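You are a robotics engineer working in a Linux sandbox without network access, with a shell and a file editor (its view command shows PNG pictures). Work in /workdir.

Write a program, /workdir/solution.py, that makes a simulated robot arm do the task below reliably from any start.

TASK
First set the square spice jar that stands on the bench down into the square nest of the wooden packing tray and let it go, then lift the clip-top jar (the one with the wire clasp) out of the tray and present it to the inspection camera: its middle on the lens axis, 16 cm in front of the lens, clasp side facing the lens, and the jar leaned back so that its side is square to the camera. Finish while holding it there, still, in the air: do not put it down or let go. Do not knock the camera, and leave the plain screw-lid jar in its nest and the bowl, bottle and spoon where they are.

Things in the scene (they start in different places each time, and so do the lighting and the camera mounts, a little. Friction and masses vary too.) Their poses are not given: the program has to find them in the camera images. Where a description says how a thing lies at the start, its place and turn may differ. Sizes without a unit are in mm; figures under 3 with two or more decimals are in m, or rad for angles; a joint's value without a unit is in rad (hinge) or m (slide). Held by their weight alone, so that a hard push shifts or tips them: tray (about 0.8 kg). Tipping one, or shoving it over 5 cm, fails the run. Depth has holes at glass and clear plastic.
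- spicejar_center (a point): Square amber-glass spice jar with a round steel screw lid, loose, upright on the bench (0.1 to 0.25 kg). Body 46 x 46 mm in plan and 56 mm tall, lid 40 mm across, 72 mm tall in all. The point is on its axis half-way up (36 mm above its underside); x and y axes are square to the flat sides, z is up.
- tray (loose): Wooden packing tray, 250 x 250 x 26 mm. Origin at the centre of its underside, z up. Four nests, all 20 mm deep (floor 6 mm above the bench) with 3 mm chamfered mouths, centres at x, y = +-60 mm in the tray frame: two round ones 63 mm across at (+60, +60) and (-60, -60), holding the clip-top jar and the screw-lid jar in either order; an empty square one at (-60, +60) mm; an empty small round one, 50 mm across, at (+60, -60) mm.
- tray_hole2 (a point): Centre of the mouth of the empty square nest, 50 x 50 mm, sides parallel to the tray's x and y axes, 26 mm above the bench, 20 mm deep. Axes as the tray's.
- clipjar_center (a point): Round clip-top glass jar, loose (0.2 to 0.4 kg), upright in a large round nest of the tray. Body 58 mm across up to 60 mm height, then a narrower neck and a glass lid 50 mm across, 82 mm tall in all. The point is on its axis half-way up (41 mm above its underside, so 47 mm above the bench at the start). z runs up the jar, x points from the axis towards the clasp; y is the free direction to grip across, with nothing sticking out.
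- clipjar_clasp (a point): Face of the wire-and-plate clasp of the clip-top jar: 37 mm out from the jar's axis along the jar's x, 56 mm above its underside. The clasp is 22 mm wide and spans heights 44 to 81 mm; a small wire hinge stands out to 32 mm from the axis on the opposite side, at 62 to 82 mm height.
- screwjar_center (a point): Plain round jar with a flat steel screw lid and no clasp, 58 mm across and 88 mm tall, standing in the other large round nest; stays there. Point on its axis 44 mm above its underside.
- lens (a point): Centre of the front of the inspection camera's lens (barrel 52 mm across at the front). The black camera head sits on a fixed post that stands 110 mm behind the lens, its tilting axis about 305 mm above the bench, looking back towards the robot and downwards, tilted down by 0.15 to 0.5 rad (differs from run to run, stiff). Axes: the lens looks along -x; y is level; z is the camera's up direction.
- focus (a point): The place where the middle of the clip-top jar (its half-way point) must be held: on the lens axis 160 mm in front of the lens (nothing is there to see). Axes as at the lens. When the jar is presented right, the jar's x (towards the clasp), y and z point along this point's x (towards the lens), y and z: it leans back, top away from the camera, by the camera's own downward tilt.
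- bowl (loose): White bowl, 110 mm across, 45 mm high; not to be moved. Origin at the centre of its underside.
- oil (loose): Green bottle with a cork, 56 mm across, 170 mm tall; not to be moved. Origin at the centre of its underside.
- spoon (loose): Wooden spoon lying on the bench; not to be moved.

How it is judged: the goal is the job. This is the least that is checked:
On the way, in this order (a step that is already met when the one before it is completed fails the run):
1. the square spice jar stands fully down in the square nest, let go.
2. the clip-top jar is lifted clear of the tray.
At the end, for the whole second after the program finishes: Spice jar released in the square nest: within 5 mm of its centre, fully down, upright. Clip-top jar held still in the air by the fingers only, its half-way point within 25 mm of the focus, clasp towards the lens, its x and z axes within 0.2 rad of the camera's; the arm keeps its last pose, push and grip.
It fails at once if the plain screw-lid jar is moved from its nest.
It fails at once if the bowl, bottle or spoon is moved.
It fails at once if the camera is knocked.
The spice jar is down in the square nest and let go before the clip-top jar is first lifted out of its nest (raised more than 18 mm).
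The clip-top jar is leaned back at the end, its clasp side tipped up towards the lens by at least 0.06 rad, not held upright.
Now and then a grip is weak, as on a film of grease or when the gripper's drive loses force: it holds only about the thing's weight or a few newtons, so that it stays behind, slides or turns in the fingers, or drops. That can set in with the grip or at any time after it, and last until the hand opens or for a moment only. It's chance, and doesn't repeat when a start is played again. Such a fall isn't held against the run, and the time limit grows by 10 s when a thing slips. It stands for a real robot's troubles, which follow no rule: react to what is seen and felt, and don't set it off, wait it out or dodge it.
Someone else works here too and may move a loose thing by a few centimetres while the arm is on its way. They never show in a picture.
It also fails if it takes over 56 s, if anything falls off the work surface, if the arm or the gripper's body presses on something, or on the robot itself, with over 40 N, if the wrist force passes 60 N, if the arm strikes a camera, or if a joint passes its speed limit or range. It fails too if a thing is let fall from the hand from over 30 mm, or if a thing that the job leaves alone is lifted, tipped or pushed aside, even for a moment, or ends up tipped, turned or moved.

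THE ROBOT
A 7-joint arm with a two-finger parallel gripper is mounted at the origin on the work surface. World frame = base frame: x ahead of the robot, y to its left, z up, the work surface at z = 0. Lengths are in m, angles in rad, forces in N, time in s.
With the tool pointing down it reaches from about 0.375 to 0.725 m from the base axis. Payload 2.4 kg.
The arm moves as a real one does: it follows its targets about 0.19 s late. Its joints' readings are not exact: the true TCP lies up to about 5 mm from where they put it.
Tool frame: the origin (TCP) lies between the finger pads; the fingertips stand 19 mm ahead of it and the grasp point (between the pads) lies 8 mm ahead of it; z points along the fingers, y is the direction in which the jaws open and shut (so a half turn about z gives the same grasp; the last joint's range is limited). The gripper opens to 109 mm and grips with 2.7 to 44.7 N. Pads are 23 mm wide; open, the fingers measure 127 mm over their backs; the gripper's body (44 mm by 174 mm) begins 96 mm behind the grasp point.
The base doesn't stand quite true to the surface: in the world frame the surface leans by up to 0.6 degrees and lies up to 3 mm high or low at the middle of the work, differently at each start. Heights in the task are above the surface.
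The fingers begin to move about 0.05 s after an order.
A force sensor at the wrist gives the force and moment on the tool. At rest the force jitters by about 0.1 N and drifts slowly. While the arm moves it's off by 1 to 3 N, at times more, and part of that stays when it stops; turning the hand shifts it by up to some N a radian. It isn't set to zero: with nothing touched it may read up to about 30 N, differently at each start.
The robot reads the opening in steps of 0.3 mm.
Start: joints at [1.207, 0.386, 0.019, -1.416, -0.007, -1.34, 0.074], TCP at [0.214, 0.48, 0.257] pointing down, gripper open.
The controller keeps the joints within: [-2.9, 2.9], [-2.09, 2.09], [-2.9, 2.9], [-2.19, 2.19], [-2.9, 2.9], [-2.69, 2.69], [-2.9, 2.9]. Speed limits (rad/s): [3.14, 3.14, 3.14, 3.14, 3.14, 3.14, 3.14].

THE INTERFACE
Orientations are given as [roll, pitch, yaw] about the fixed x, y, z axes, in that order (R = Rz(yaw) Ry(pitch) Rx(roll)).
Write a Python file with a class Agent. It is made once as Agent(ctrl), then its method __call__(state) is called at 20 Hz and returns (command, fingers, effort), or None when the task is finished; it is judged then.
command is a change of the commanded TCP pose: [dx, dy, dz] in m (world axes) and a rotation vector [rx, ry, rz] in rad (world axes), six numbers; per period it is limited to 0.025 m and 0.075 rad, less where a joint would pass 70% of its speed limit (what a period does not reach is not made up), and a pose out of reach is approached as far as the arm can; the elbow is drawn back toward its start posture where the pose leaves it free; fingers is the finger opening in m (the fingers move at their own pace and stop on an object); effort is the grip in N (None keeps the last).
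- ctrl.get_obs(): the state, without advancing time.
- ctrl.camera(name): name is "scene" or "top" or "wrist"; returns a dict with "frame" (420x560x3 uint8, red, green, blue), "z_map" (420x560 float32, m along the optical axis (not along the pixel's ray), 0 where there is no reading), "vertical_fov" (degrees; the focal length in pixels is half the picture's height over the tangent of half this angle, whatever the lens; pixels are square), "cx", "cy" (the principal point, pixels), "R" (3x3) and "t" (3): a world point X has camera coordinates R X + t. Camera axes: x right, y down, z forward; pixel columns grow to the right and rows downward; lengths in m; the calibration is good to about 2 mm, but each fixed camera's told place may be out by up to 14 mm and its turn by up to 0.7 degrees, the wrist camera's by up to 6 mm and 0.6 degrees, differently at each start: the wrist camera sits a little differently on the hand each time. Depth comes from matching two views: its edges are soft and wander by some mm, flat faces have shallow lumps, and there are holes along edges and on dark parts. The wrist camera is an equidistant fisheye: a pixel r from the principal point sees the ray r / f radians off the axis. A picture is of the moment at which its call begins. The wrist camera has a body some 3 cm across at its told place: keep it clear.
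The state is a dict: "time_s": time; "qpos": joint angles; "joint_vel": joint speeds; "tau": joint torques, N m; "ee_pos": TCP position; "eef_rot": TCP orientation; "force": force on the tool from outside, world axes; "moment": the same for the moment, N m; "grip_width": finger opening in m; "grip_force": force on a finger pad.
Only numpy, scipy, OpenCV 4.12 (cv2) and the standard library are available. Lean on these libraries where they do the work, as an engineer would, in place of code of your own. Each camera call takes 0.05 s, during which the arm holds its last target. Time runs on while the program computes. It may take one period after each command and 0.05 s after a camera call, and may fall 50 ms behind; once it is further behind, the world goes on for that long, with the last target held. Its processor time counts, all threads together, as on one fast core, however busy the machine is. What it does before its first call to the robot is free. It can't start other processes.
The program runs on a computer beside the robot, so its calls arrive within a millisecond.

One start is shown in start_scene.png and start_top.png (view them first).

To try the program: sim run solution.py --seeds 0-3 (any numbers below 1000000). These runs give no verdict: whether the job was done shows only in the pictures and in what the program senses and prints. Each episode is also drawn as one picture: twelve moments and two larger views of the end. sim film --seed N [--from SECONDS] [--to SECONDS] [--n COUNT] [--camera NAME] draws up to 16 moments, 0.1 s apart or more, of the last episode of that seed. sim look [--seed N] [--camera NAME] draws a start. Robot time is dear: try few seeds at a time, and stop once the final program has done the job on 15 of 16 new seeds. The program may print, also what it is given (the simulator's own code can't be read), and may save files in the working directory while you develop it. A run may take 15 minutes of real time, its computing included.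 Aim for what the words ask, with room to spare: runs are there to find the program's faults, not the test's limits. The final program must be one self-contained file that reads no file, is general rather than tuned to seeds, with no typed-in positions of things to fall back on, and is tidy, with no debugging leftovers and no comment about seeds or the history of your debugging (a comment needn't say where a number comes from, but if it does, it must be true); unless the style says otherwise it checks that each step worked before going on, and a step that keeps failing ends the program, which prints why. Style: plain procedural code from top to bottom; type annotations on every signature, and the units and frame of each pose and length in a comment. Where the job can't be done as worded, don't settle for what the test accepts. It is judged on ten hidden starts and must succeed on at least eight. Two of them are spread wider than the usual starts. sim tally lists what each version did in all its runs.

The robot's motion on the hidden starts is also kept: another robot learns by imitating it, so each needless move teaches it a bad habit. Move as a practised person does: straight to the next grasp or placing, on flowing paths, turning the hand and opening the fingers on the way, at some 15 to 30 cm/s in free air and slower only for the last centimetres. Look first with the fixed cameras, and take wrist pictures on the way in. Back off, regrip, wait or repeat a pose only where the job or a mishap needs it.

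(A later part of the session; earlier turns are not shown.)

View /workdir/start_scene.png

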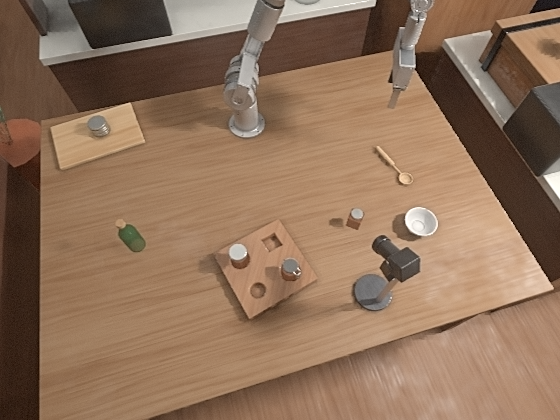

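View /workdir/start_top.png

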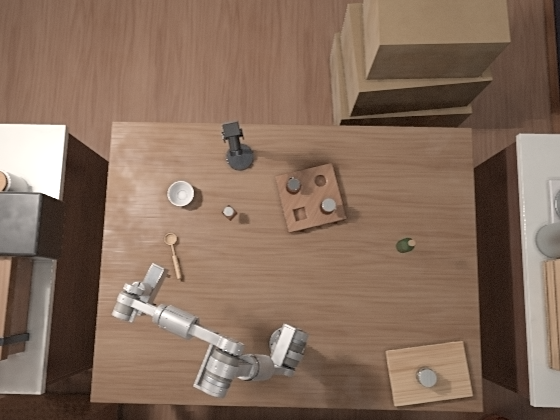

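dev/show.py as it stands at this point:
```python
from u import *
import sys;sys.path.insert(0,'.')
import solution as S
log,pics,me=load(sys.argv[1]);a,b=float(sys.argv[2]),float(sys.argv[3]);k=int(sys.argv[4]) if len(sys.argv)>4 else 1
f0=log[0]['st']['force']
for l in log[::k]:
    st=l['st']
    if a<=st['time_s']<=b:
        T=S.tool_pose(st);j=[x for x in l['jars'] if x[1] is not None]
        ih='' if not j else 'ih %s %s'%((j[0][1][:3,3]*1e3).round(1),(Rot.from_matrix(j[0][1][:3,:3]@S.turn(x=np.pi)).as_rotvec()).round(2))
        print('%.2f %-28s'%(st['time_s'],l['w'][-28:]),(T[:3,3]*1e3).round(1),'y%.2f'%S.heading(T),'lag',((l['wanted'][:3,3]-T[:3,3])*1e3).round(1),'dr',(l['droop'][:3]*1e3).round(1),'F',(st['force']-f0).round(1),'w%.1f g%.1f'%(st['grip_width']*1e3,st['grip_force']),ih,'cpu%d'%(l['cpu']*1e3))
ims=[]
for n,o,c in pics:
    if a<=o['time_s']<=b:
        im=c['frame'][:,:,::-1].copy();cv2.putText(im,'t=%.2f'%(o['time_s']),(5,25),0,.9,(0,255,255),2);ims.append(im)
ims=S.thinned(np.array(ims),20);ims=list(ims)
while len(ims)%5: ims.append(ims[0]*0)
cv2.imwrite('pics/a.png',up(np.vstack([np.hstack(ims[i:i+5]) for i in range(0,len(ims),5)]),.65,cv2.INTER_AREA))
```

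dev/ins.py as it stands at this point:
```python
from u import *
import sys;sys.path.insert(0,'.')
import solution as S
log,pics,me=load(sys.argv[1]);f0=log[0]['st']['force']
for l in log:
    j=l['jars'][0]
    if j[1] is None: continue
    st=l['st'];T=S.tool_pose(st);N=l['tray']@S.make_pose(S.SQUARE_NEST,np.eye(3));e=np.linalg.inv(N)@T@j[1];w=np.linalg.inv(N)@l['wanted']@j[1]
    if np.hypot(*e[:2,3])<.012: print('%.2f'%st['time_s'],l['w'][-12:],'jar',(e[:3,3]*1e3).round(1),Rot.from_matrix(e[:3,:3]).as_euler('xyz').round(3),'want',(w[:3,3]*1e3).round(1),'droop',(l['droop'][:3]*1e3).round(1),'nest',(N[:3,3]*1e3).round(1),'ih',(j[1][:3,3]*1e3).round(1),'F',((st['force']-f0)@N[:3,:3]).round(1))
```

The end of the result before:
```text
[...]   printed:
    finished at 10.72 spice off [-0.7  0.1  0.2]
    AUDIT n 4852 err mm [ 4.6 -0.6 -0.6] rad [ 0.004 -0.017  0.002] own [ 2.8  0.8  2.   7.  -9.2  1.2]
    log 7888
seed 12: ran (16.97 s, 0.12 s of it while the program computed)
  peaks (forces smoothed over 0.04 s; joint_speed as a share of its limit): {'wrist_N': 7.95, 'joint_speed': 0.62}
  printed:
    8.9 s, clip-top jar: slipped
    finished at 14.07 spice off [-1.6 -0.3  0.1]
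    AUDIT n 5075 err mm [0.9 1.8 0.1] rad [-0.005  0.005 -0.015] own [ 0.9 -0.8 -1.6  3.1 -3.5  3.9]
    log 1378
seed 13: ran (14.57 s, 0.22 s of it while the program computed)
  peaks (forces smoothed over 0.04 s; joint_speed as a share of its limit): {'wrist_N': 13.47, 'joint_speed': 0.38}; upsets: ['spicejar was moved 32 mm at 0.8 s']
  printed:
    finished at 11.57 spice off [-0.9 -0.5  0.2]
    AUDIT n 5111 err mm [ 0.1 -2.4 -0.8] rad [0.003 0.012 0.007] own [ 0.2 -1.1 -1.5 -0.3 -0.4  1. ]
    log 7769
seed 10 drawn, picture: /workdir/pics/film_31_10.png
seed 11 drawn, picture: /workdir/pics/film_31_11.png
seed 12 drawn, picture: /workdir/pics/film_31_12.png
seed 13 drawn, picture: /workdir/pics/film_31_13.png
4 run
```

```bash
cd /workdir; python3 dev/show.py 3422 2.8 9.2 2| cut -c1-195; python3 dev/ins.py 3422 | cut -c1-195 | head -32;  python3 dev/show.py 1378 8.2 12.2 2| cut -c1-195
```

View /workdir/pics/film_31_12.png

```text
2.87 pack_spice_jar/get_hold/take [530.8 387.7  53.4] y1.27 lag [ 0.  -0.6 -0.9] dr [-2.3  0.7 -1.4] F [-0.   0.1  0.2] w60.2 g0.0  cpu0
2.97 pack_spice_jar/get_hold/take [531.1 387.   52.8] y1.26 lag [-0.3  0.1 -0.4] dr [-2.3  0.7 -1.4] F [0.  0.1 2.8] w45.9 g19.7  cpu0
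3.12 ck_spice_jar/set_down/follow [531.5 386.3  52.9] y1.26 lag [-0.7  0.8  3.1] dr [-2.3  1.  -1.5] F [-0.6  0.5  2.7] w45.9 g30.0 ih [ 0.4 -0.6 46.4] [0. 0. 0.] cpu1
3.22 /recover/put_back/stop_short [531.8 385.5  52.8] y1.26 lag [0. 0. 0.] dr [-2.2  1.6 -1.5] F [-0.5  0.4  1.4] w45.9 g16.3 ih [ 0.4 -0.6 46.4] [0. 0. 0.] cpu0
3.32 /recover/put_back/stop_short [531.4 384.5  52.7] y1.26 lag [0.4 1.  0. ] dr [-2.2  1.6 -1.5] F [-0.5  0.3  0.5] w45.9 g16.0 ih [ 0.4 -0.6 46.4] [0. 0. 0.] cpu0
3.47 ver/put_back/set_down/follow [531.6 384.1  52.7] y1.26 lag [-0.1  1.   3.4] dr [-2.   2.  -1.1] F [-0.1  0.7  0.9] w45.9 g16.0 ih [ 0.5 -0.7 46.1] [ 0.01  0.   -0.  ] cpu1
3.57 ver/put_back/set_down/follow [531.7 383.9  52.7] y1.26 lag [-0.6  0.7  4.8] dr [-1.6  2.3 -0.9] F [-0.3  0.5  0.5] w45.9 g16.0 ih [ 0.5 -0.7 46.1] [ 0.01  0.   -0.  ] cpu1
3.72 ver/put_back/set_down/follow [532.  383.3  54.5] y1.26 lag [-0.8  1.2 -2. ] dr [-1.5  2.8 -0.6] F [ 0.2 -0.4 -1.1] w45.9 g16.0 ih [ 0.5 -0.5 46.2] [ 0.    0.01 -0.  ] cpu1
3.82 ar/recover/put_back/set_down [531.9 383.5  55. ] y1.26 lag [-0.8  1.  -2.5] dr [-1.5  3.  -0.3] F [ 0.  -0.9  1.5] w45.9 g16.0 ih [ 0.5 -0.5 46.2] [ 0.    0.01 -0.  ] cpu0
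3.92 ar/recover/put_back/set_down [532.2 384.   55.1] y1.26 lag [-1.   0.5 -2.5] dr [-1.5  3.  -0.3] F [-0.3 -0.7  1.2] w45.9 g16.0 ih [ 0.5 -0.5 46.2] [ 0.    0.01 -0.  ] cpu0
4.02 ar/recover/put_back/set_down [532.3 384.3  55.1] y1.26 lag [-1.1  0.2 -2.9] dr [-1.5  3.  -0.3] F [-0.3 -0.4  0.9] w45.9 g16.0 ih [ 0.5 -0.5 46.2] [ 0.    0.01 -0.  ] cpu0
4.12 ar/recover/put_back/set_down [532.3 384.3  55. ] y1.26 lag [-1.2  0.2 -3.7] dr [-1.5  3.  -0.3] F [-0.1 -0.4  1.1] w45.9 g16.0 ih [ 0.5 -0.5 46.2] [ 0.    0.01 -0.  ] cpu0
4.22 ar/recover/put_back/set_down [532.4 384.6  54.9] y1.26 lag [-1.2 -0.1 -4.3] dr [-1.5  3.  -0.3] F [-0.1 -0.3  1.4] w45.9 g16.0 ih [ 0.5 -0.5 46.2] [ 0.    0.01 -0.  ] cpu0
4.32 ar/recover/put_back/set_down [532.5 385.   54.3] y1.26 lag [-1.3 -0.5 -4.6] dr [-1.5  3.  -0.3] F [-0.1  0.4  1.3] w45.9 g16.0 ih [ 0.5 -0.5 46.2] [ 0.    0.01 -0.  ] cpu0
4.42 ver/put_back/set_down/let_go [532.5 385.3  53.1] y1.26 lag [-1.4 -0.8  0. ] dr [-1.5  3.  -0.3] F [ 0.3 -0.7  1.5] w45.9 g16.0  cpu13
4.57 ver/put_back/set_down/let_go [532.3 385.6  51.2] y1.26 lag [-1.1 -1.1  1.9] dr [-1.5  3.  -0.3] F [-0.6 -0.5 -0.4] w49.2 g0.0  cpu0
4.67 ice_jar/get_hold/take/follow [530.7 385.6  51.2] y1.26 lag [ 1.4 -0.6  1.4] dr [-1.6  2.7 -0.3] F [-0.5 -0.3 -0.4] w62.0 g0.0  cpu21
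4.82 pack_spice_jar/get_hold/take [530.  385.2  51.2] y1.26 lag [ 2.2 -0.3  1.3] dr [-1.3  2.3  0.3] F [-0.3 -0.1 -0.2] w75.2 g0.0  cpu0
4.92 pack_spice_jar/get_hold/take [530.1 385.8  51.4] y1.27 lag [ 2.1 -0.8  1.1] dr [-1.   1.8  0.7] F [-0.7  0.2  0. ] w76.0 g0.0  cpu0
5.02 pack_spice_jar/get_hold/take [531.4 385.6  51.8] y1.27 lag [ 0.8 -0.7  0.7] dr [-1.1  1.6  0.8] F [-0.5  0.1 -0.3] w66.8 g0.0  cpu0
5.12 pack_spice_jar/get_hold/take [532.4 385.2  52.7] y1.27 lag [-0.3 -0.3 -0.2] dr [-1.1  1.6  0.8] F [-0.7 -0.2 -0.4] w52.8 g0.0  cpu0
5.22 ck_spice_jar/set_down/follow [532.8 384.9  53.1] y1.27 lag [-0.6  0.1  0.5] dr [-1.1  1.6  0.8] F [-0.6 -0.2 -1.6] w45.9 g29.9 ih [-0.4 -0.6 46.7] [ 0.01 -0.   -0.  ] cpu23
5.37 ck_spice_jar/set_down/follow [533.  384.6  53.6] y1.27 lag [-0.9  0.3  6.8] dr [-1.3  1.9  0.4] F [-0.1  0.  -2.5] w45.9 g29.9 ih [-0.4 -0.6 46.7] [ 0.01 -0.   -0.  ] cpu1
5.47 ck_spice_jar/set_down/follow [533.  384.4  55.4] y1.27 lag [-1.1 -8.7 17.4] dr [-1.4  2.2  0.3] F [-0.2 -0.3 -2.7] w45.9 g29.9 ih [-0.3 -0.6 46.6] [ 0. -0. -0.] cpu19
5.62 ck_spice_jar/set_down/follow [533.1 384.3  63.8] y1.26 lag [ -1.5 -23.1  15.3] dr [-1.5  1.8  0.2] F [ 0.1  1.4 -2.9] w45.9 g29.9 ih [-0.3 -0.6 46.6] [ 0. -0. -0.] cpu1
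5.72 ck_spice_jar/set_down/follow [533.4 379.4  72.3] y1.22 lag [ -2.8 -52.6  16.8] dr [-1.6  1.3  0.1] F [ 0.2  0.9 -1.9] w45.9 g29.9 ih [-0.4 -0.6 46.6] [ 0. -0. -0.] cpu18
5.87 ck_spice_jar/set_down/follow [533.5 358.8  82.5] y1.13 lag [ -3.4 -56.4  12.1] dr [-1.6  1.   0. ] F [ 0.4  1.5 -3.3] w45.9 g29.9 ih [-0.4 -0.6 46.6] [ 0. -0. -0.] cpu1
5.97 ck_spice_jar/set_down/follow [532.9 337.1  89.1] y1.06 lag [ -3.8 -71.6  12.3] dr [-1.7  0.7 -0.1] F [-1.6  2.3 -1.2] w45.9 g29.9 ih [-0.2 -0.4 46.6] [ 0.    0.   -0.01] cpu20
6.12 ck_spice_jar/set_down/follow [533.3 299.3  97.4] y0.94 lag [ -4.7 -58.4   7.9] dr [-1.7  0.5 -0.3] F [-0.8 -0.3 -3.4] w45.9 g29.9 ih [-0.2 -0.4 46.6] [ 0.    0.   -0.01] cpu1
6.22 ck_spice_jar/set_down/follow [532.8 275.5 102.1] y0.87 lag [ -5.3 -71.6   8.3] dr [-1.8  0.4 -0.5] F [-1.4 -1.5 -3.1] w45.9 g29.9 ih [ 0.1 -0.1 46.6] [ 0.    0.01 -0.01] cpu23
6.37 ck_spice_jar/set_down/follow [532.1 237.9 107.6] y0.77 lag [ -5.4 -58.8   5.8] dr [-1.8  0.3 -0.7] F [-0.1  0.2 -3.8] w45.9 g29.9 ih [ 0.1 -0.1 46.6] [ 0.    0.01 -0.01] cpu1
6.47 ck_spice_jar/set_down/follow [530.7 212.9 110.7] y0.70 lag [ -5.  -70.9   6.7] dr [-1.9  0.2 -0.9] F [-0.7  0.1 -0.8] w45.9 g29.9 ih [ 0.3  0.1 46.5] [-0.    0.01 -0.02] cpu21
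6.62 ck_spice_jar/set_down/follow [529.3 175.8 114.5] y0.61 lag [ -4.3 -58.6   5.1] dr [-2.   0.2 -1. ] F [-0.6  1.  -2.3] w45.9 g29.9 ih [ 0.3  0.1 46.5] [-0.    0.01 -0.02] cpu1
6.72 ck_spice_jar/set_down/follow [528.5 151.7 117. ] y0.54 lag [ -4.2 -71.5   4.1] dr [-2.1  0.1 -1.1] F [ 0.4  0.5 -0.7] w45.9 g29.9 ih [ 0.2 -0.2 46.6] [ 0.    0.01 -0.01] cpu26
6.87 ck_spice_jar/set_down/follow [527.4 112.6 120.1] y0.44 lag [ -3.5 -56.9   1.1] dr [-2.2  0.1 -1.2] F [-0.8  0.2 -0.6] w45.9 g29.9 ih [ 0.2 -0.2 46.6] [ 0.    0.01 -0.01] cpu1
6.97 ck_spice_jar/set_down/follow [527.5  88.8 121. ] y0.37 lag [ -4.3 -70.4   1. ] dr [-2.6  0.1 -1.3] F [ 0.6 -0.  -2. ] w45.9 g29.9 ih [ 0.1 -0.2 46.6] [ 0.    0.01 -0.01] cpu30
7.12 ck_spice_jar/set_down/follow [525.2  52.6 121.6] y0.28 lag [ -2.6 -59.    0.4] dr [-3.   0.1 -1.4] F [-0.   0.4 -2.8] w45.9 g29.9 ih [ 0.1 -0.2 46.6] [ 0.    0.01 -0.01] cpu1
7.22 ck_spice_jar/set_down/follow [524.5  29.  122. ] y0.22 lag [ -2.8 -72.9  -1. ] dr [-3.3  0.  -1.5] F [-0.   0.4 -3. ] w45.9 g29.9 ih [-0.1 -0.8 46.7] [0.01 0.   0.  ] cpu28
7.37 ck_spice_jar/set_down/follow [524.  -10.8 122.6] y0.12 lag [ -3.  -58.1  -3.9] dr [-3.6  0.  -1.7] F [-0.6 -1.5 -2.8] w45.9 g29.9 ih [-0.1 -0.8 46.7] [0.01 0.   0.  ] cpu1
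7.47 ck_spice_jar/set_down/follow [523.1 -34.2 122.7] y0.05 lag [ -2.7 -61.8 -10.1] dr [-3.8  0.  -2.1] F [-0.1  2.  -2.7] w45.9 g29.9 ih [ 0.  -0.7 46.7] [0.01 0.01 0.  ] cpu27
7.62 ck_spice_jar/set_down/follow [519.2 -71.2 119.1] y-0.06 lag [  1.  -34.5 -12.6] dr [-3.7  0.  -2.2] F [-0.4 -1.8 -1. ] w45.9 g29.9 ih [ 0.  -0.7 46.7] [0.01 0.01 0.  ] cpu1
7.72 ck_spice_jar/set_down/follow [518.8 -89.3 114.8] y-0.14 lag [  1.1 -18.5 -18.4] dr [-3.4  0.  -2.2] F [-0.2 -0.9 -1.2] w45.9 g29.9 ih [ 0.1 -0.5 46.6] [ 0.01  0.01 -0.01] cpu32
7.87 ck_spice_jar/set_down/follow [ 518.9 -105.3  106.5] y-0.21 lag [  0.7  -2.3 -16.3] dr [-3.2  0.  -2.2] F [-0.  -0.8 -1.6] w45.9 g29.9 ih [ 0.1 -0.5 46.6] [ 0.01  0.01 -0.01] cpu1
7.97 ck_spice_jar/set_down/follow [ 520.3 -108.5  100.2] y-0.23 lag [ -0.7   1.  -16. ] dr [-3.4  0.2 -2.3] F [-0.4 -1.4 -1.5] w45.9 g29.9 ih [ 0.1 -0.5 46.6] [ 0.01  0.01 -0.01] cpu1
8.07 ck_spice_jar/set_down/follow [ 521.  -108.3   92.8] y-0.24 lag [-1.4  0.8 -9.8] dr [-4.   0.4 -2.3] F [ 0.  -0.5 -2.2] w45.9 g29.9 ih [ 0.1 -0.5 46.6] [ 0.01  0.01 -0.01] cpu1
8.17 ck_spice_jar/set_down/follow [ 520.2 -107.4   86.8] y-0.25 lag [-0.6 -0.1 -7.2] dr [-4.   0.2 -2.3] F [-0.1  1.  -1.6] w45.9 g29.9 ih [ 0.1 -0.5 46.6] [ 0.01  0.01 -0.01] cpu1
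8.27 ck_spice_jar/set_down/follow [ 519.8 -106.7   83.2] y-0.25 lag [-0.2 -0.7 -7.8] dr [-3.9 -0.  -2.3] F [ 0.1  0.8 -1.9] w45.9 g29.9 ih [ 0.1 -0.5 46.6] [ 0.01  0.01 -0.01] cpu1
8.37 ck_spice_jar/set_down/follow [ 519.8 -105.9   79.7] y-0.25 lag [-0.2 -1.5 -6. ] dr [-3.9 -0.5 -2.2] F [-0.3  0.4 -1.7] w45.9 g29.9 ih [ 0.1 -0.5 46.6] [ 0.01  0.01 -0.01] cpu1
8.47 pice_jar/set_down/stop_short [ 519.7 -105.1   76.4] y-0.24 lag [0. 0. 4.] dr [-3.8 -1.2 -2.1] F [0.5 1.2 5.3] w45.9 g29.9 ih [ 0.1 -0.5 46.6] [ 0.01  0.01 -0.01] cpu0
8.57 pice_jar/set_down/stop_short [ 520.4 -106.4   74.4] y-0.24 lag [-0.7  1.4  6. ] dr [-3.8 -1.2 -2.1] F [ 2.6 -1.2 -5.5] w45.9 g29.9 ih [ 0.1 -0.5 46.6] [ 0.01  0.01 -0.01] cpu0
8.72 ck_spice_jar/set_down/follow [ 518.3 -108.1   75.6] y-0.25 lag [ 1.3  3.  12.7] dr [-3.6 -0.6 -1.9] F [ 0.8  0.4 -2. ] w45.9 g29.9 ih [ 0.  -0.8 46.7] [ 0.01  0.01 -0.  ] cpu1
8.82 ck_spice_jar/set_down/follow [ 516.8 -107.9   78.1] y-0.25 lag [ 2.7  2.1 22.2] dr [-2.8  0.5 -1.6] F [-0.1  0.1 -3.5] w45.9 g29.9 ih [ 0.  -0.8 46.7] [ 0.01  0.01 -0.  ] cpu1
8.97 ck_spice_jar/set_down/follow [ 518.1 -106.6   90.2] y-0.25 lag [ 1.4 -0.3 16.9] dr [-2.4  0.9 -1.6] F [-0.7  0.5 -2.5] w45.9 g29.9 ih [ 0.  -0.9 46.7] [0.01 0.01 0.01] cpu1
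9.07 ck_spice_jar/set_down/follow [ 519.9 -105.8   98.5] y-0.24 lag [-0.5 -1.3  3.1] dr [-2.7  0.7 -1.5] F [-0.2 -0.4 -1.5] w45.9 g29.9 ih [ 0.  -0.9 46.7] [0.01 0.01 0.01] cpu1
7.82 _down/follow jar [-1.6  4.9 52.3] [-0.001 -0.002  0.053] want [ 0.3 -0.2 36.4] droop [-3.4  0.  -2.2] nest [ 519.4 -107.1   10.2] ih [ 0.1 -0.5 46.6] F [ 0.4 -0.5 -1.7]
7.87 _down/follow jar [-1.1  1.9 49.7] [-0.001 -0.     0.035] want [ 0.2 -0.1 33.4] droop [-3.2  0.  -2.2] nest [ 519.4 -107.1   10.2] ih [ 0.1 -0.5 46.6] F [ 0.2 -0.8 -1.6]
7.92 _down/follow jar [-0.4  0.2 46.8] [-0.001  0.     0.021] want [ 0.1 -0.1 30.4] droop [-3.1  0.1 -2.3] nest [ 519.4 -107.1   10.2] ih [ 0.1 -0.5 46.6] F [-0.1 -1.2 -1. ]
7.97 _down/follow jar [ 1.1 -0.9 43.3] [-0.002 -0.002  0.013] want [ 0.1 -0.  27.4] droop [-3.4  0.2 -2.3] nest [ 519.4 -107.1   10.2] ih [ 0.1 -0.5 46.6] F [-0.1 -1.5 -1.5]
8.02 _down/follow jar [ 2.3 -1.  39.7] [-0.002 -0.004  0.007] want [ 0.  -0.  26.8] droop [-3.8  0.4 -2.3] nest [ 519.4 -107.1   10.2] ih [ 0.1 -0.5 46.6] F [ 1.  -0.7 -2.4]
8.07 _down/follow jar [ 1.7 -0.5 36. ] [-0.001 -0.002  0.004] want [ 0.  -0.  26.2] droop [-4.   0.4 -2.3] nest [ 519.4 -107.1   10.2] ih [ 0.1 -0.5 46.6] F [ 0.1 -0.4 -2.2]
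8.12 _down/follow jar [ 1.1 -0.1 32.5] [-0.    -0.     0.002] want [ 0.  -0.  24.9] droop [-4.1  0.3 -2.3] nest [ 519.4 -107.1   10.2] ih [ 0.1 -0.5 46.6] F [-0.6  1.1 -2.2]
8.17 _down/follow jar [ 0.5  0.2 30. ] [-0.     0.001  0.001] want [ 0.  -0.  22.8] droop [-4.   0.2 -2.3] nest [ 519.4 -107.1   10.2] ih [ 0.1 -0.5 46.6] F [-0.3  0.9 -1.6]
8.22 _down/follow jar [ 0.1  0.4 28. ] [-0.     0.002  0.001] want [ 0.  -0.  20.7] droop [-3.9  0.1 -2.3] nest [ 519.4 -107.1   10.2] ih [ 0.1 -0.5 46.6] F [-1.2 -0.1 -2. ]
8.27 _down/follow jar [-0.   0.7 26.4] [-0.     0.002  0.001] want [ 0.  -0.  18.6] droop [-3.9 -0.  -2.3] nest [ 519.4 -107.1   10.2] ih [ 0.1 -0.5 46.6] F [-0.1  0.8 -1.9]
8.32 _down/follow jar [-0.2  1.1 24.7] [-0.     0.002  0.001] want [ 0.  -0.  17.5] droop [-3.9 -0.2 -2.3] nest [ 519.4 -107.1   10.2] ih [ 0.1 -0.5 46.6] F [ 0.2  0.4 -0.9]
8.37 _down/follow jar [-0.2  1.5 22.8] [-0.001  0.002  0.002] want [ 0.  -0.  16.9] droop [-3.9 -0.5 -2.2] nest [ 519.4 -107.1   10.2] ih [ 0.1 -0.5 46.6] F [-0.3  0.3 -1.7]
8.42 _down/follow jar [-0.4  2.  20.9] [-0.     0.002  0.003] want [ 0.  -0.  15.2] droop [-3.9 -0.8 -2.1] nest [ 519.4 -107.1   10.2] ih [ 0.1 -0.5 46.6] F [-0.7  0.3 -1.9]
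8.47 n/stop_short jar [-0.6  2.4 19.6] [0.    0.003 0.004] want [-0.6  2.4 23.6] droop [-3.8 -1.2 -2.1] nest [ 519.4 -107.1   10.2] ih [ 0.1 -0.5 46.6] F [0.2 1.3 5.3]
8.52 n/stop_short jar [-0.5  2.3 19.3] [0.001 0.003 0.004] want [-0.6  2.4 23.6] droop [-3.8 -1.2 -2.1] nest [ 519.4 -107.1   10.2] ih [ 0.1 -0.5 46.6] F [-1.   2.3 13.2]
8.57 n/stop_short jar [ 0.5  1.2 17.6] [-0.     0.     0.005] want [-0.6  2.4 23.6] droop [-3.8 -1.2 -2.1] nest [ 519.4 -107.1   10.2] ih [ 0.1 -0.5 46.6] F [ 2.8 -0.5 -5.5]
8.62 _down/follow jar [-1.3  0.5 17.8] [0.007 0.007 0.002] want [-0.5  2.8 27.1] droop [-3.8 -1.2 -2.1] nest [ 519.1 -107.2   10.1] ih [ 0.  -0.8 46.7] F [-0.7 -0.6 -0.9]
8.72 _down/follow jar [-1.2 -0.6 18.8] [ 0.006  0.008 -0.004] want [-0.5  2.7 31.5] droop [-3.6 -0.6 -1.9] nest [ 519.1 -107.2   10.1] ih [ 0.  -0.8 46.7] F [ 0.7  0.6 -2. ]
8.77 _down/follow jar [-2.2 -0.8 19.7] [ 0.007  0.01  -0.003] want [-0.4  2.3 37.6] droop [-3.2  0.  -1.7] nest [ 519.1 -107.2   10.1] ih [ 0.  -0.8 46.7] F [-0.8  0.  -2.8]
8.82 _down/follow jar [-2.9 -0.8 21.3] [ 0.007  0.011 -0.003] want [-0.4  1.7 43.5] droop [-2.8  0.5 -1.6] nest [ 519.1 -107.2   10.1] ih [ 0.  -0.8 46.7] F [-0.1  0.1 -3.5]
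8.87 _down/follow jar [-3.1 -0.6 24.2] [ 0.006  0.012 -0.012] want [-0.2  0.6 50. ] droop [-2.4  0.8 -1.6] nest [ 519.3 -106.7   10.1] ih [ 0.  -0.9 46.7] F [-0.8  0.3 -3.3]
8.97 _down/follow jar [-1.8  0.3 33.4] [ 0.005  0.008 -0.01 ] want [-0.1  0.2 50.3] droop [-2.4  0.9 -1.6] nest [ 519.3 -106.7   10.1] ih [ 0.  -0.9 46.7] F [-0.8  0.3 -2.5]
9.02 _down/follow jar [-0.6  0.8 37.6] [ 0.004  0.004 -0.008] want [-0.   0.  48.4] droop [-2.5  0.9 -1.6] nest [ 519.3 -106.7   10.1] ih [ 0.  -0.9 46.7] F [-0.2  0.7 -2.1]
9.07 _down/follow jar [ 0.1  1.5 41.8] [ 0.003  0.002 -0.006] want [ 0.  -0.  44.9] droop [-2.7  0.7 -1.5] nest [ 519.3 -106.7   10.1] ih [ 0.  -0.9 46.7] F [-0.1 -0.5 -1.5]
9.12 _down/follow jar [ 0.5  2.4 45. ] [-0.004 -0.001 -0.005] want [-0.   0.1 38.9] droop [-2.8  0.4 -1.5] nest [ 519.2 -107.    10.1] ih [-0.  -0.8 46.6] F [ 0.3 -0.2 -1.3]
9.22 _down/follow jar [ 0.9  3.5 46.4] [-0.004 -0.002  0.001] want [-0.   0.1 35.9] droop [-3.  -0.2 -1.3] nest [ 519.2 -107.    10.1] ih [-0.  -0.8 46.6] F [ 0.2  0.2 -2.4]
9.27 _down/follow jar [ 1.1  3.  46.1] [-0.005 -0.002  0.001] want [-0.   0.  32.9] droop [-3.2 -0.6 -1.3] nest [ 519.2 -107.    10.1] ih [-0.  -0.8 46.6] F [-0.3 -0.1 -2.2]
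9.32 _down/follow jar [ 1.6  2.6 45. ] [-0.004 -0.004  0.001] want [-0.   0.  29.8] droop [-3.4 -0.8 -1.3] nest [ 519.2 -107.    10.1] ih [-0.  -0.8 46.6] F [ 0.2 -0.1 -3. ]
9.37 _down/follow jar [ 1.9  1.8 42.9] [-0.003 -0.006 -0.   ] want [-0.   0.  26.8] droop [-3.7 -0.9 -1.3] nest [ 519.2 -107.    10.1] ih [-0.  -0.8 46.6] F [ 0.   0.3 -2.1]
9.42 _down/follow jar [ 1.8  1.  39.9] [-0.002 -0.006 -0.001] want [-0.   0.  26.2] droop [-3.9 -0.8 -1.4] nest [ 519.2 -107.    10.1] ih [-0.  -0.8 46.6] F [-0.1 -0.3 -1.4]
9.47 _down/follow jar [ 1.4  0.4 36.7] [-0.002 -0.005 -0.002] want [-0.   0.  25.5] droop [-4.  -0.7 -1.4] nest [ 519.2 -107.    10.1] ih [-0.  -0.8 46.6] F [-0.1 -0.4 -2.7]
9.52 _down/follow jar [ 0.8 -0.2 33.4] [-0.001 -0.003 -0.002] want [-0.   0.  23.4] droop [-4.  -0.6 -1.5] nest [ 519.2 -107.    10.1] ih [-0.  -0.8 46.6] F [-0.6  0.  -2.1]
8.22 get_hold/take/follow         [ 406.5 -248.    76.8] y-0.96 lag [  0.3   0.6 -16.5] dr [-2.2  0.2 -0.7] F [-0.2  1.5 -1.4] w88.0 g0.0  cpu1
8.32 get_hold/take                [ 406.2 -247.8   68.3] y-0.96 lag [ 0.6  0.4 -7.9] dr [-2.2  0.3 -0.7] F [-0.3 -0.3 -0.7] w88.0 g0.0  cpu0
8.43 get_hold/take                [ 406.1 -247.2   63.2] y-0.97 lag [ 0.6 -0.2 -2.8] dr [-2.   0.3 -0.8] F [-0.2  0.3  0.3] w84.9 g0.0  cpu0
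8.53 get_hold/take                [ 406.2 -247.2   61.2] y-0.97 lag [ 0.6 -0.2 -0.8] dr [-1.9  0.3 -0.9] F [-0.   0.6  0. ] w72.2 g0.0  cpu0
8.62 get_hold/take                [ 406.2 -247.1   59.8] y-0.97 lag [ 0.6 -0.3  0.6] dr [-1.9  0.3 -0.9] F [ 1.2  1.8 -1. ] w57.6 g10.1  cpu0
8.78 present/follow               [ 406.1 -247.1   59.8] y-0.97 lag [ 0.6 -0.3  4.1] dr [-1.7  0.3 -0.8] F [-0.5  0.8  8.2] w57.6 g30.0 ih [ 1.5 -0.3 50.1] [-0.    0.01  0.02] cpu1
8.88 recover/put_back/stop_short  [ 406.2 -247.1   59.2] y-0.97 lag [0. 0. 0.] dr [-1.5  0.3 -0.4] F [-0.9  0.5 -0.7] w57.6 g17.7 ih [ 1.5 -0.3 50.1] [-0.    0.01  0.02] cpu0
8.97 recover/put_back/stop_short  [ 405.7 -247.    61.3] y-0.97 lag [ 0.5 -0.2 -2. ] dr [-1.5  0.3 -0.4] F [-0.3  0.6 -0.6] w57.6 g17.2 ih [ 1.5 -0.3 50.1] [-0.    0.01  0.02] cpu0
9.12 ver/put_back/set_down/follow [ 405.7 -247.4   60. ] y-0.97 lag [0.5 0.2 2.8] dr [-1.4  0.4 -0.1] F [0.1 0.2 1.9] w57.6 g17.2 ih [ 1.1 -0.7 51.3] [0.   0.   0.01] cpu1
9.22 ver/put_back/set_down/follow [ 405.8 -247.3   59.7] y-0.97 lag [ 0.6  0.2 10.2] dr [-1.3  0.5 -0.1] F [ 0.1 -0.1 -0.6] w57.6 g17.2 ih [ 1.1 -0.7 51.3] [0.   0.   0.01] cpu1
9.38 ver/put_back/set_down/follow [ 404.1 -246.1   64.2] y-0.97 lag [ 2.7 -1.3  3.1] dr [-0.7  0.5 -0.1] F [-0.9  0.6 -3. ] w57.6 g30.0 ih [ 1.1 -0.4 50.9] [-0.    0.01  0.02] cpu2
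9.47 ver/put_back/set_down/follow [ 405.  -246.2   67.3] y-0.97 lag [ 1.9 -1.3 -5.5] dr [-0.1  0.5  0.2] F [-0.3  0.5 -1.8] w57.6 g30.0 ih [ 1.1 -0.4 50.9] [-0.    0.01  0.02] cpu1
9.57 recover/put_back/set_down    [ 406.9 -246.2   66.9] y-0.96 lag [ 0.  -1.3 -5.5] dr [-0.1  0.4  0.4] F [ 0.1  0.5 -2.2] w57.6 g30.0 ih [ 1.1 -0.4 50.9] [-0.    0.01  0.02] cpu0
9.68 recover/put_back/set_down    [ 408.6 -247.1   65.7] y-0.96 lag [-1.7 -0.5 -4.3] dr [-0.1  0.4  0.4] F [-0.   0.1 -1.9] w57.6 g30.0 ih [ 1.1 -0.4 50.9] [-0.    0.01  0.02] cpu0
9.78 recover/put_back/set_down    [ 408.4 -247.8   64.5] y-0.96 lag [-1.5  0.3 -3. ] dr [-0.1  0.4  0.4] F [-0.5  0.7 -2.5] w57.6 g30.0 ih [ 1.1 -0.4 50.9] [-0.    0.01  0.02] cpu0
9.88 recover/put_back/set_down    [ 407.8 -248.7   63.5] y-0.96 lag [-0.9  1.2 -2.9] dr [-0.1  0.4  0.4] F [-0.5  0.2 -2.2] w57.6 g30.0 ih [ 1.1 -0.4 50.9] [-0.    0.01  0.02] cpu0
9.97 recover/put_back/set_down    [ 407.5 -249.1   62.7] y-0.96 lag [-0.6  1.6 -2.8] dr [-0.1  0.4  0.4] F [-0.4  0.7 -2.3] w57.6 g30.0 ih [ 1.1 -0.4 50.9] [-0.    0.01  0.02] cpu0
10.12 ver/put_back/set_down/let_go [ 407.8 -249.    61.9] y-0.96 lag [-0.8  1.4  0.3] dr [-0.1  0.4  0.4] F [-0.9  1.4  6.9] w57.6 g30.0  cpu0
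10.22 get_hold/take/follow         [ 408.8 -249.2   61.2] y-0.96 lag [-1.8  1.6  0.9] dr [-0.1  0.4  0.4] F [-0.1  0.4  0. ] w66.6 g0.0  cpu19
10.38 get_hold/take/follow         [ 407.9 -248.7   61.3] y-0.96 lag [ 0.7 -0.9 -1.1] dr [-0.8  0.6  0.6] F [-0.4  0.5 -0. ] w85.4 g0.0  cpu0
10.47 get_hold/take                [ 408.  -248.9   61.2] y-0.96 lag [ 0.6 -0.7 -1. ] dr [-1.   0.7  0.8] F [-0.1  0.2 -0.3] w87.7 g0.0  cpu0
10.57 get_hold/take                [ 408.5 -249.3   60.9] y-0.97 lag [ 0.1 -0.3 -0.7] dr [-1.1  0.7  0.6] F [ 0.   0.5 -0. ] w88.0 g0.0  cpu0
10.68 get_hold/take                [ 408.7 -249.4   60.9] y-0.97 lag [-0.  -0.2 -0.7] dr [-1.   0.6  0.4] F [-0.1  0.4  0.2] w78.8 g0.0  cpu0
10.78 get_hold/take                [ 408.8 -249.5   61. ] y-0.97 lag [-0.1 -0.1 -0.7] dr [-1.   0.6  0.4] F [-0.3  0.4  0.1] w64.8 g0.0  cpu0
10.88 present/follow               [ 408.6 -249.5   60.9] y-0.97 lag [ 0.  -0.1  1.1] dr [-1.   0.6  0.4] F [-0.5 -0.   0.4] w57.6 g30.0 ih [-0.1 -0.3 51.2] [-0.   -0.    0.02] cpu37
11.03 present/follow               [ 408.6 -249.5   61. ] y-0.97 lag [ 0.  -0.2  7.2] dr [-1.   0.6  0.2] F [-0.5 -0.1 -1.8] w57.6 g30.0 ih [-0.1 -0.3 51.2] [-0.   -0.    0.02] cpu1
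11.12 present/follow               [ 408.3 -249.2   62.1] y-0.97 lag [ 0.4 -0.3 29.8] dr [-0.9  0.5  0.2] F [ 0.1 -0.5 -2.5] w57.6 g30.0 ih [ 0.4 -0.5 51.3] [-0.    0.01  0.02] cpu26
11.28 present/follow               [ 406.2 -248.1   70.9] y-0.97 lag [ 4.   3.1 44. ] dr [0.3 0.5 0.2] F [-1.3  0.8 -4.1] w57.6 g30.0 ih [ 0.4 -0.5 51.3] [-0.    0.01  0.02] cpu1
11.38 present/follow               [ 407.6 -249.2   87. ] y-0.97 lag [ 9.9 25.7 57.2] dr [0.4 0.5 0.2] F [-1.6  1.2 -3.3] w57.6 g30.0 ih [-0.4 -0.8 51.1] [ 0.   -0.01  0.02] cpu29
11.53 present/follow               [ 411.6 -243.9  115.9] y-0.93 lag [12.5 39.9 42.5] dr [-0.1  0.4  0.2] F [-0.1 -1.9 -3.2] w57.6 g30.0 ih [-0.4 -0.8 51.1] [ 0.   -0.01  0.02] cpu1
11.62 present/follow               [ 417.  -230.1  136.5] y-0.88 lag [18.  58.5 37.2] dr [-0.3  0.3  0.2] F [ 0.4 -1.  -1.1] w57.6 g30.0 ih [-0.5 -0.9 51. ] [ 0.01 -0.01  0.01] cpu29
11.78 present/follow               [ 426.9 -201.6  158.6] y-0.79 lag [15.7 52.4 22.7] dr [-0.8  0.2  0.2] F [-0.1  1.1 -3.4] w57.6 g30.0 ih [-0.5 -0.9 51. ] [ 0.01 -0.01  0.01] cpu1
11.88 present/follow               [ 432.6 -182.2  169.8] y-0.74 lag [21.7 67.6 20.1] dr [-1.   0.2  0.2] F [-0.3 -0.4 -3.6] w57.6 g30.0 ih [-0.5 -0.9 50.8] [ 0.   -0.01  0.01] cpu27
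12.03 present/follow               [ 443.9 -147.2  181.9] y-0.65 lag [18.2 56.  12.5] dr [-1.1  0.1  0.1] F [ 0.2 -1.2 -1.8] w57.6 g30.0 ih [-0.5 -0.9 50.8] [ 0.   -0.01  0.01] cpu1
12.12 present/follow               [ 450.4 -127.1  188.4] y-0.60 lag [23.5 71.1 11.3] dr [-1.1  0.1  0.1] F [ 1.   0.1 -0.6] w57.6 g30.0 ih [-0.3 -0.2 51.1] [-0.   -0.01  0.02] cpu24
```

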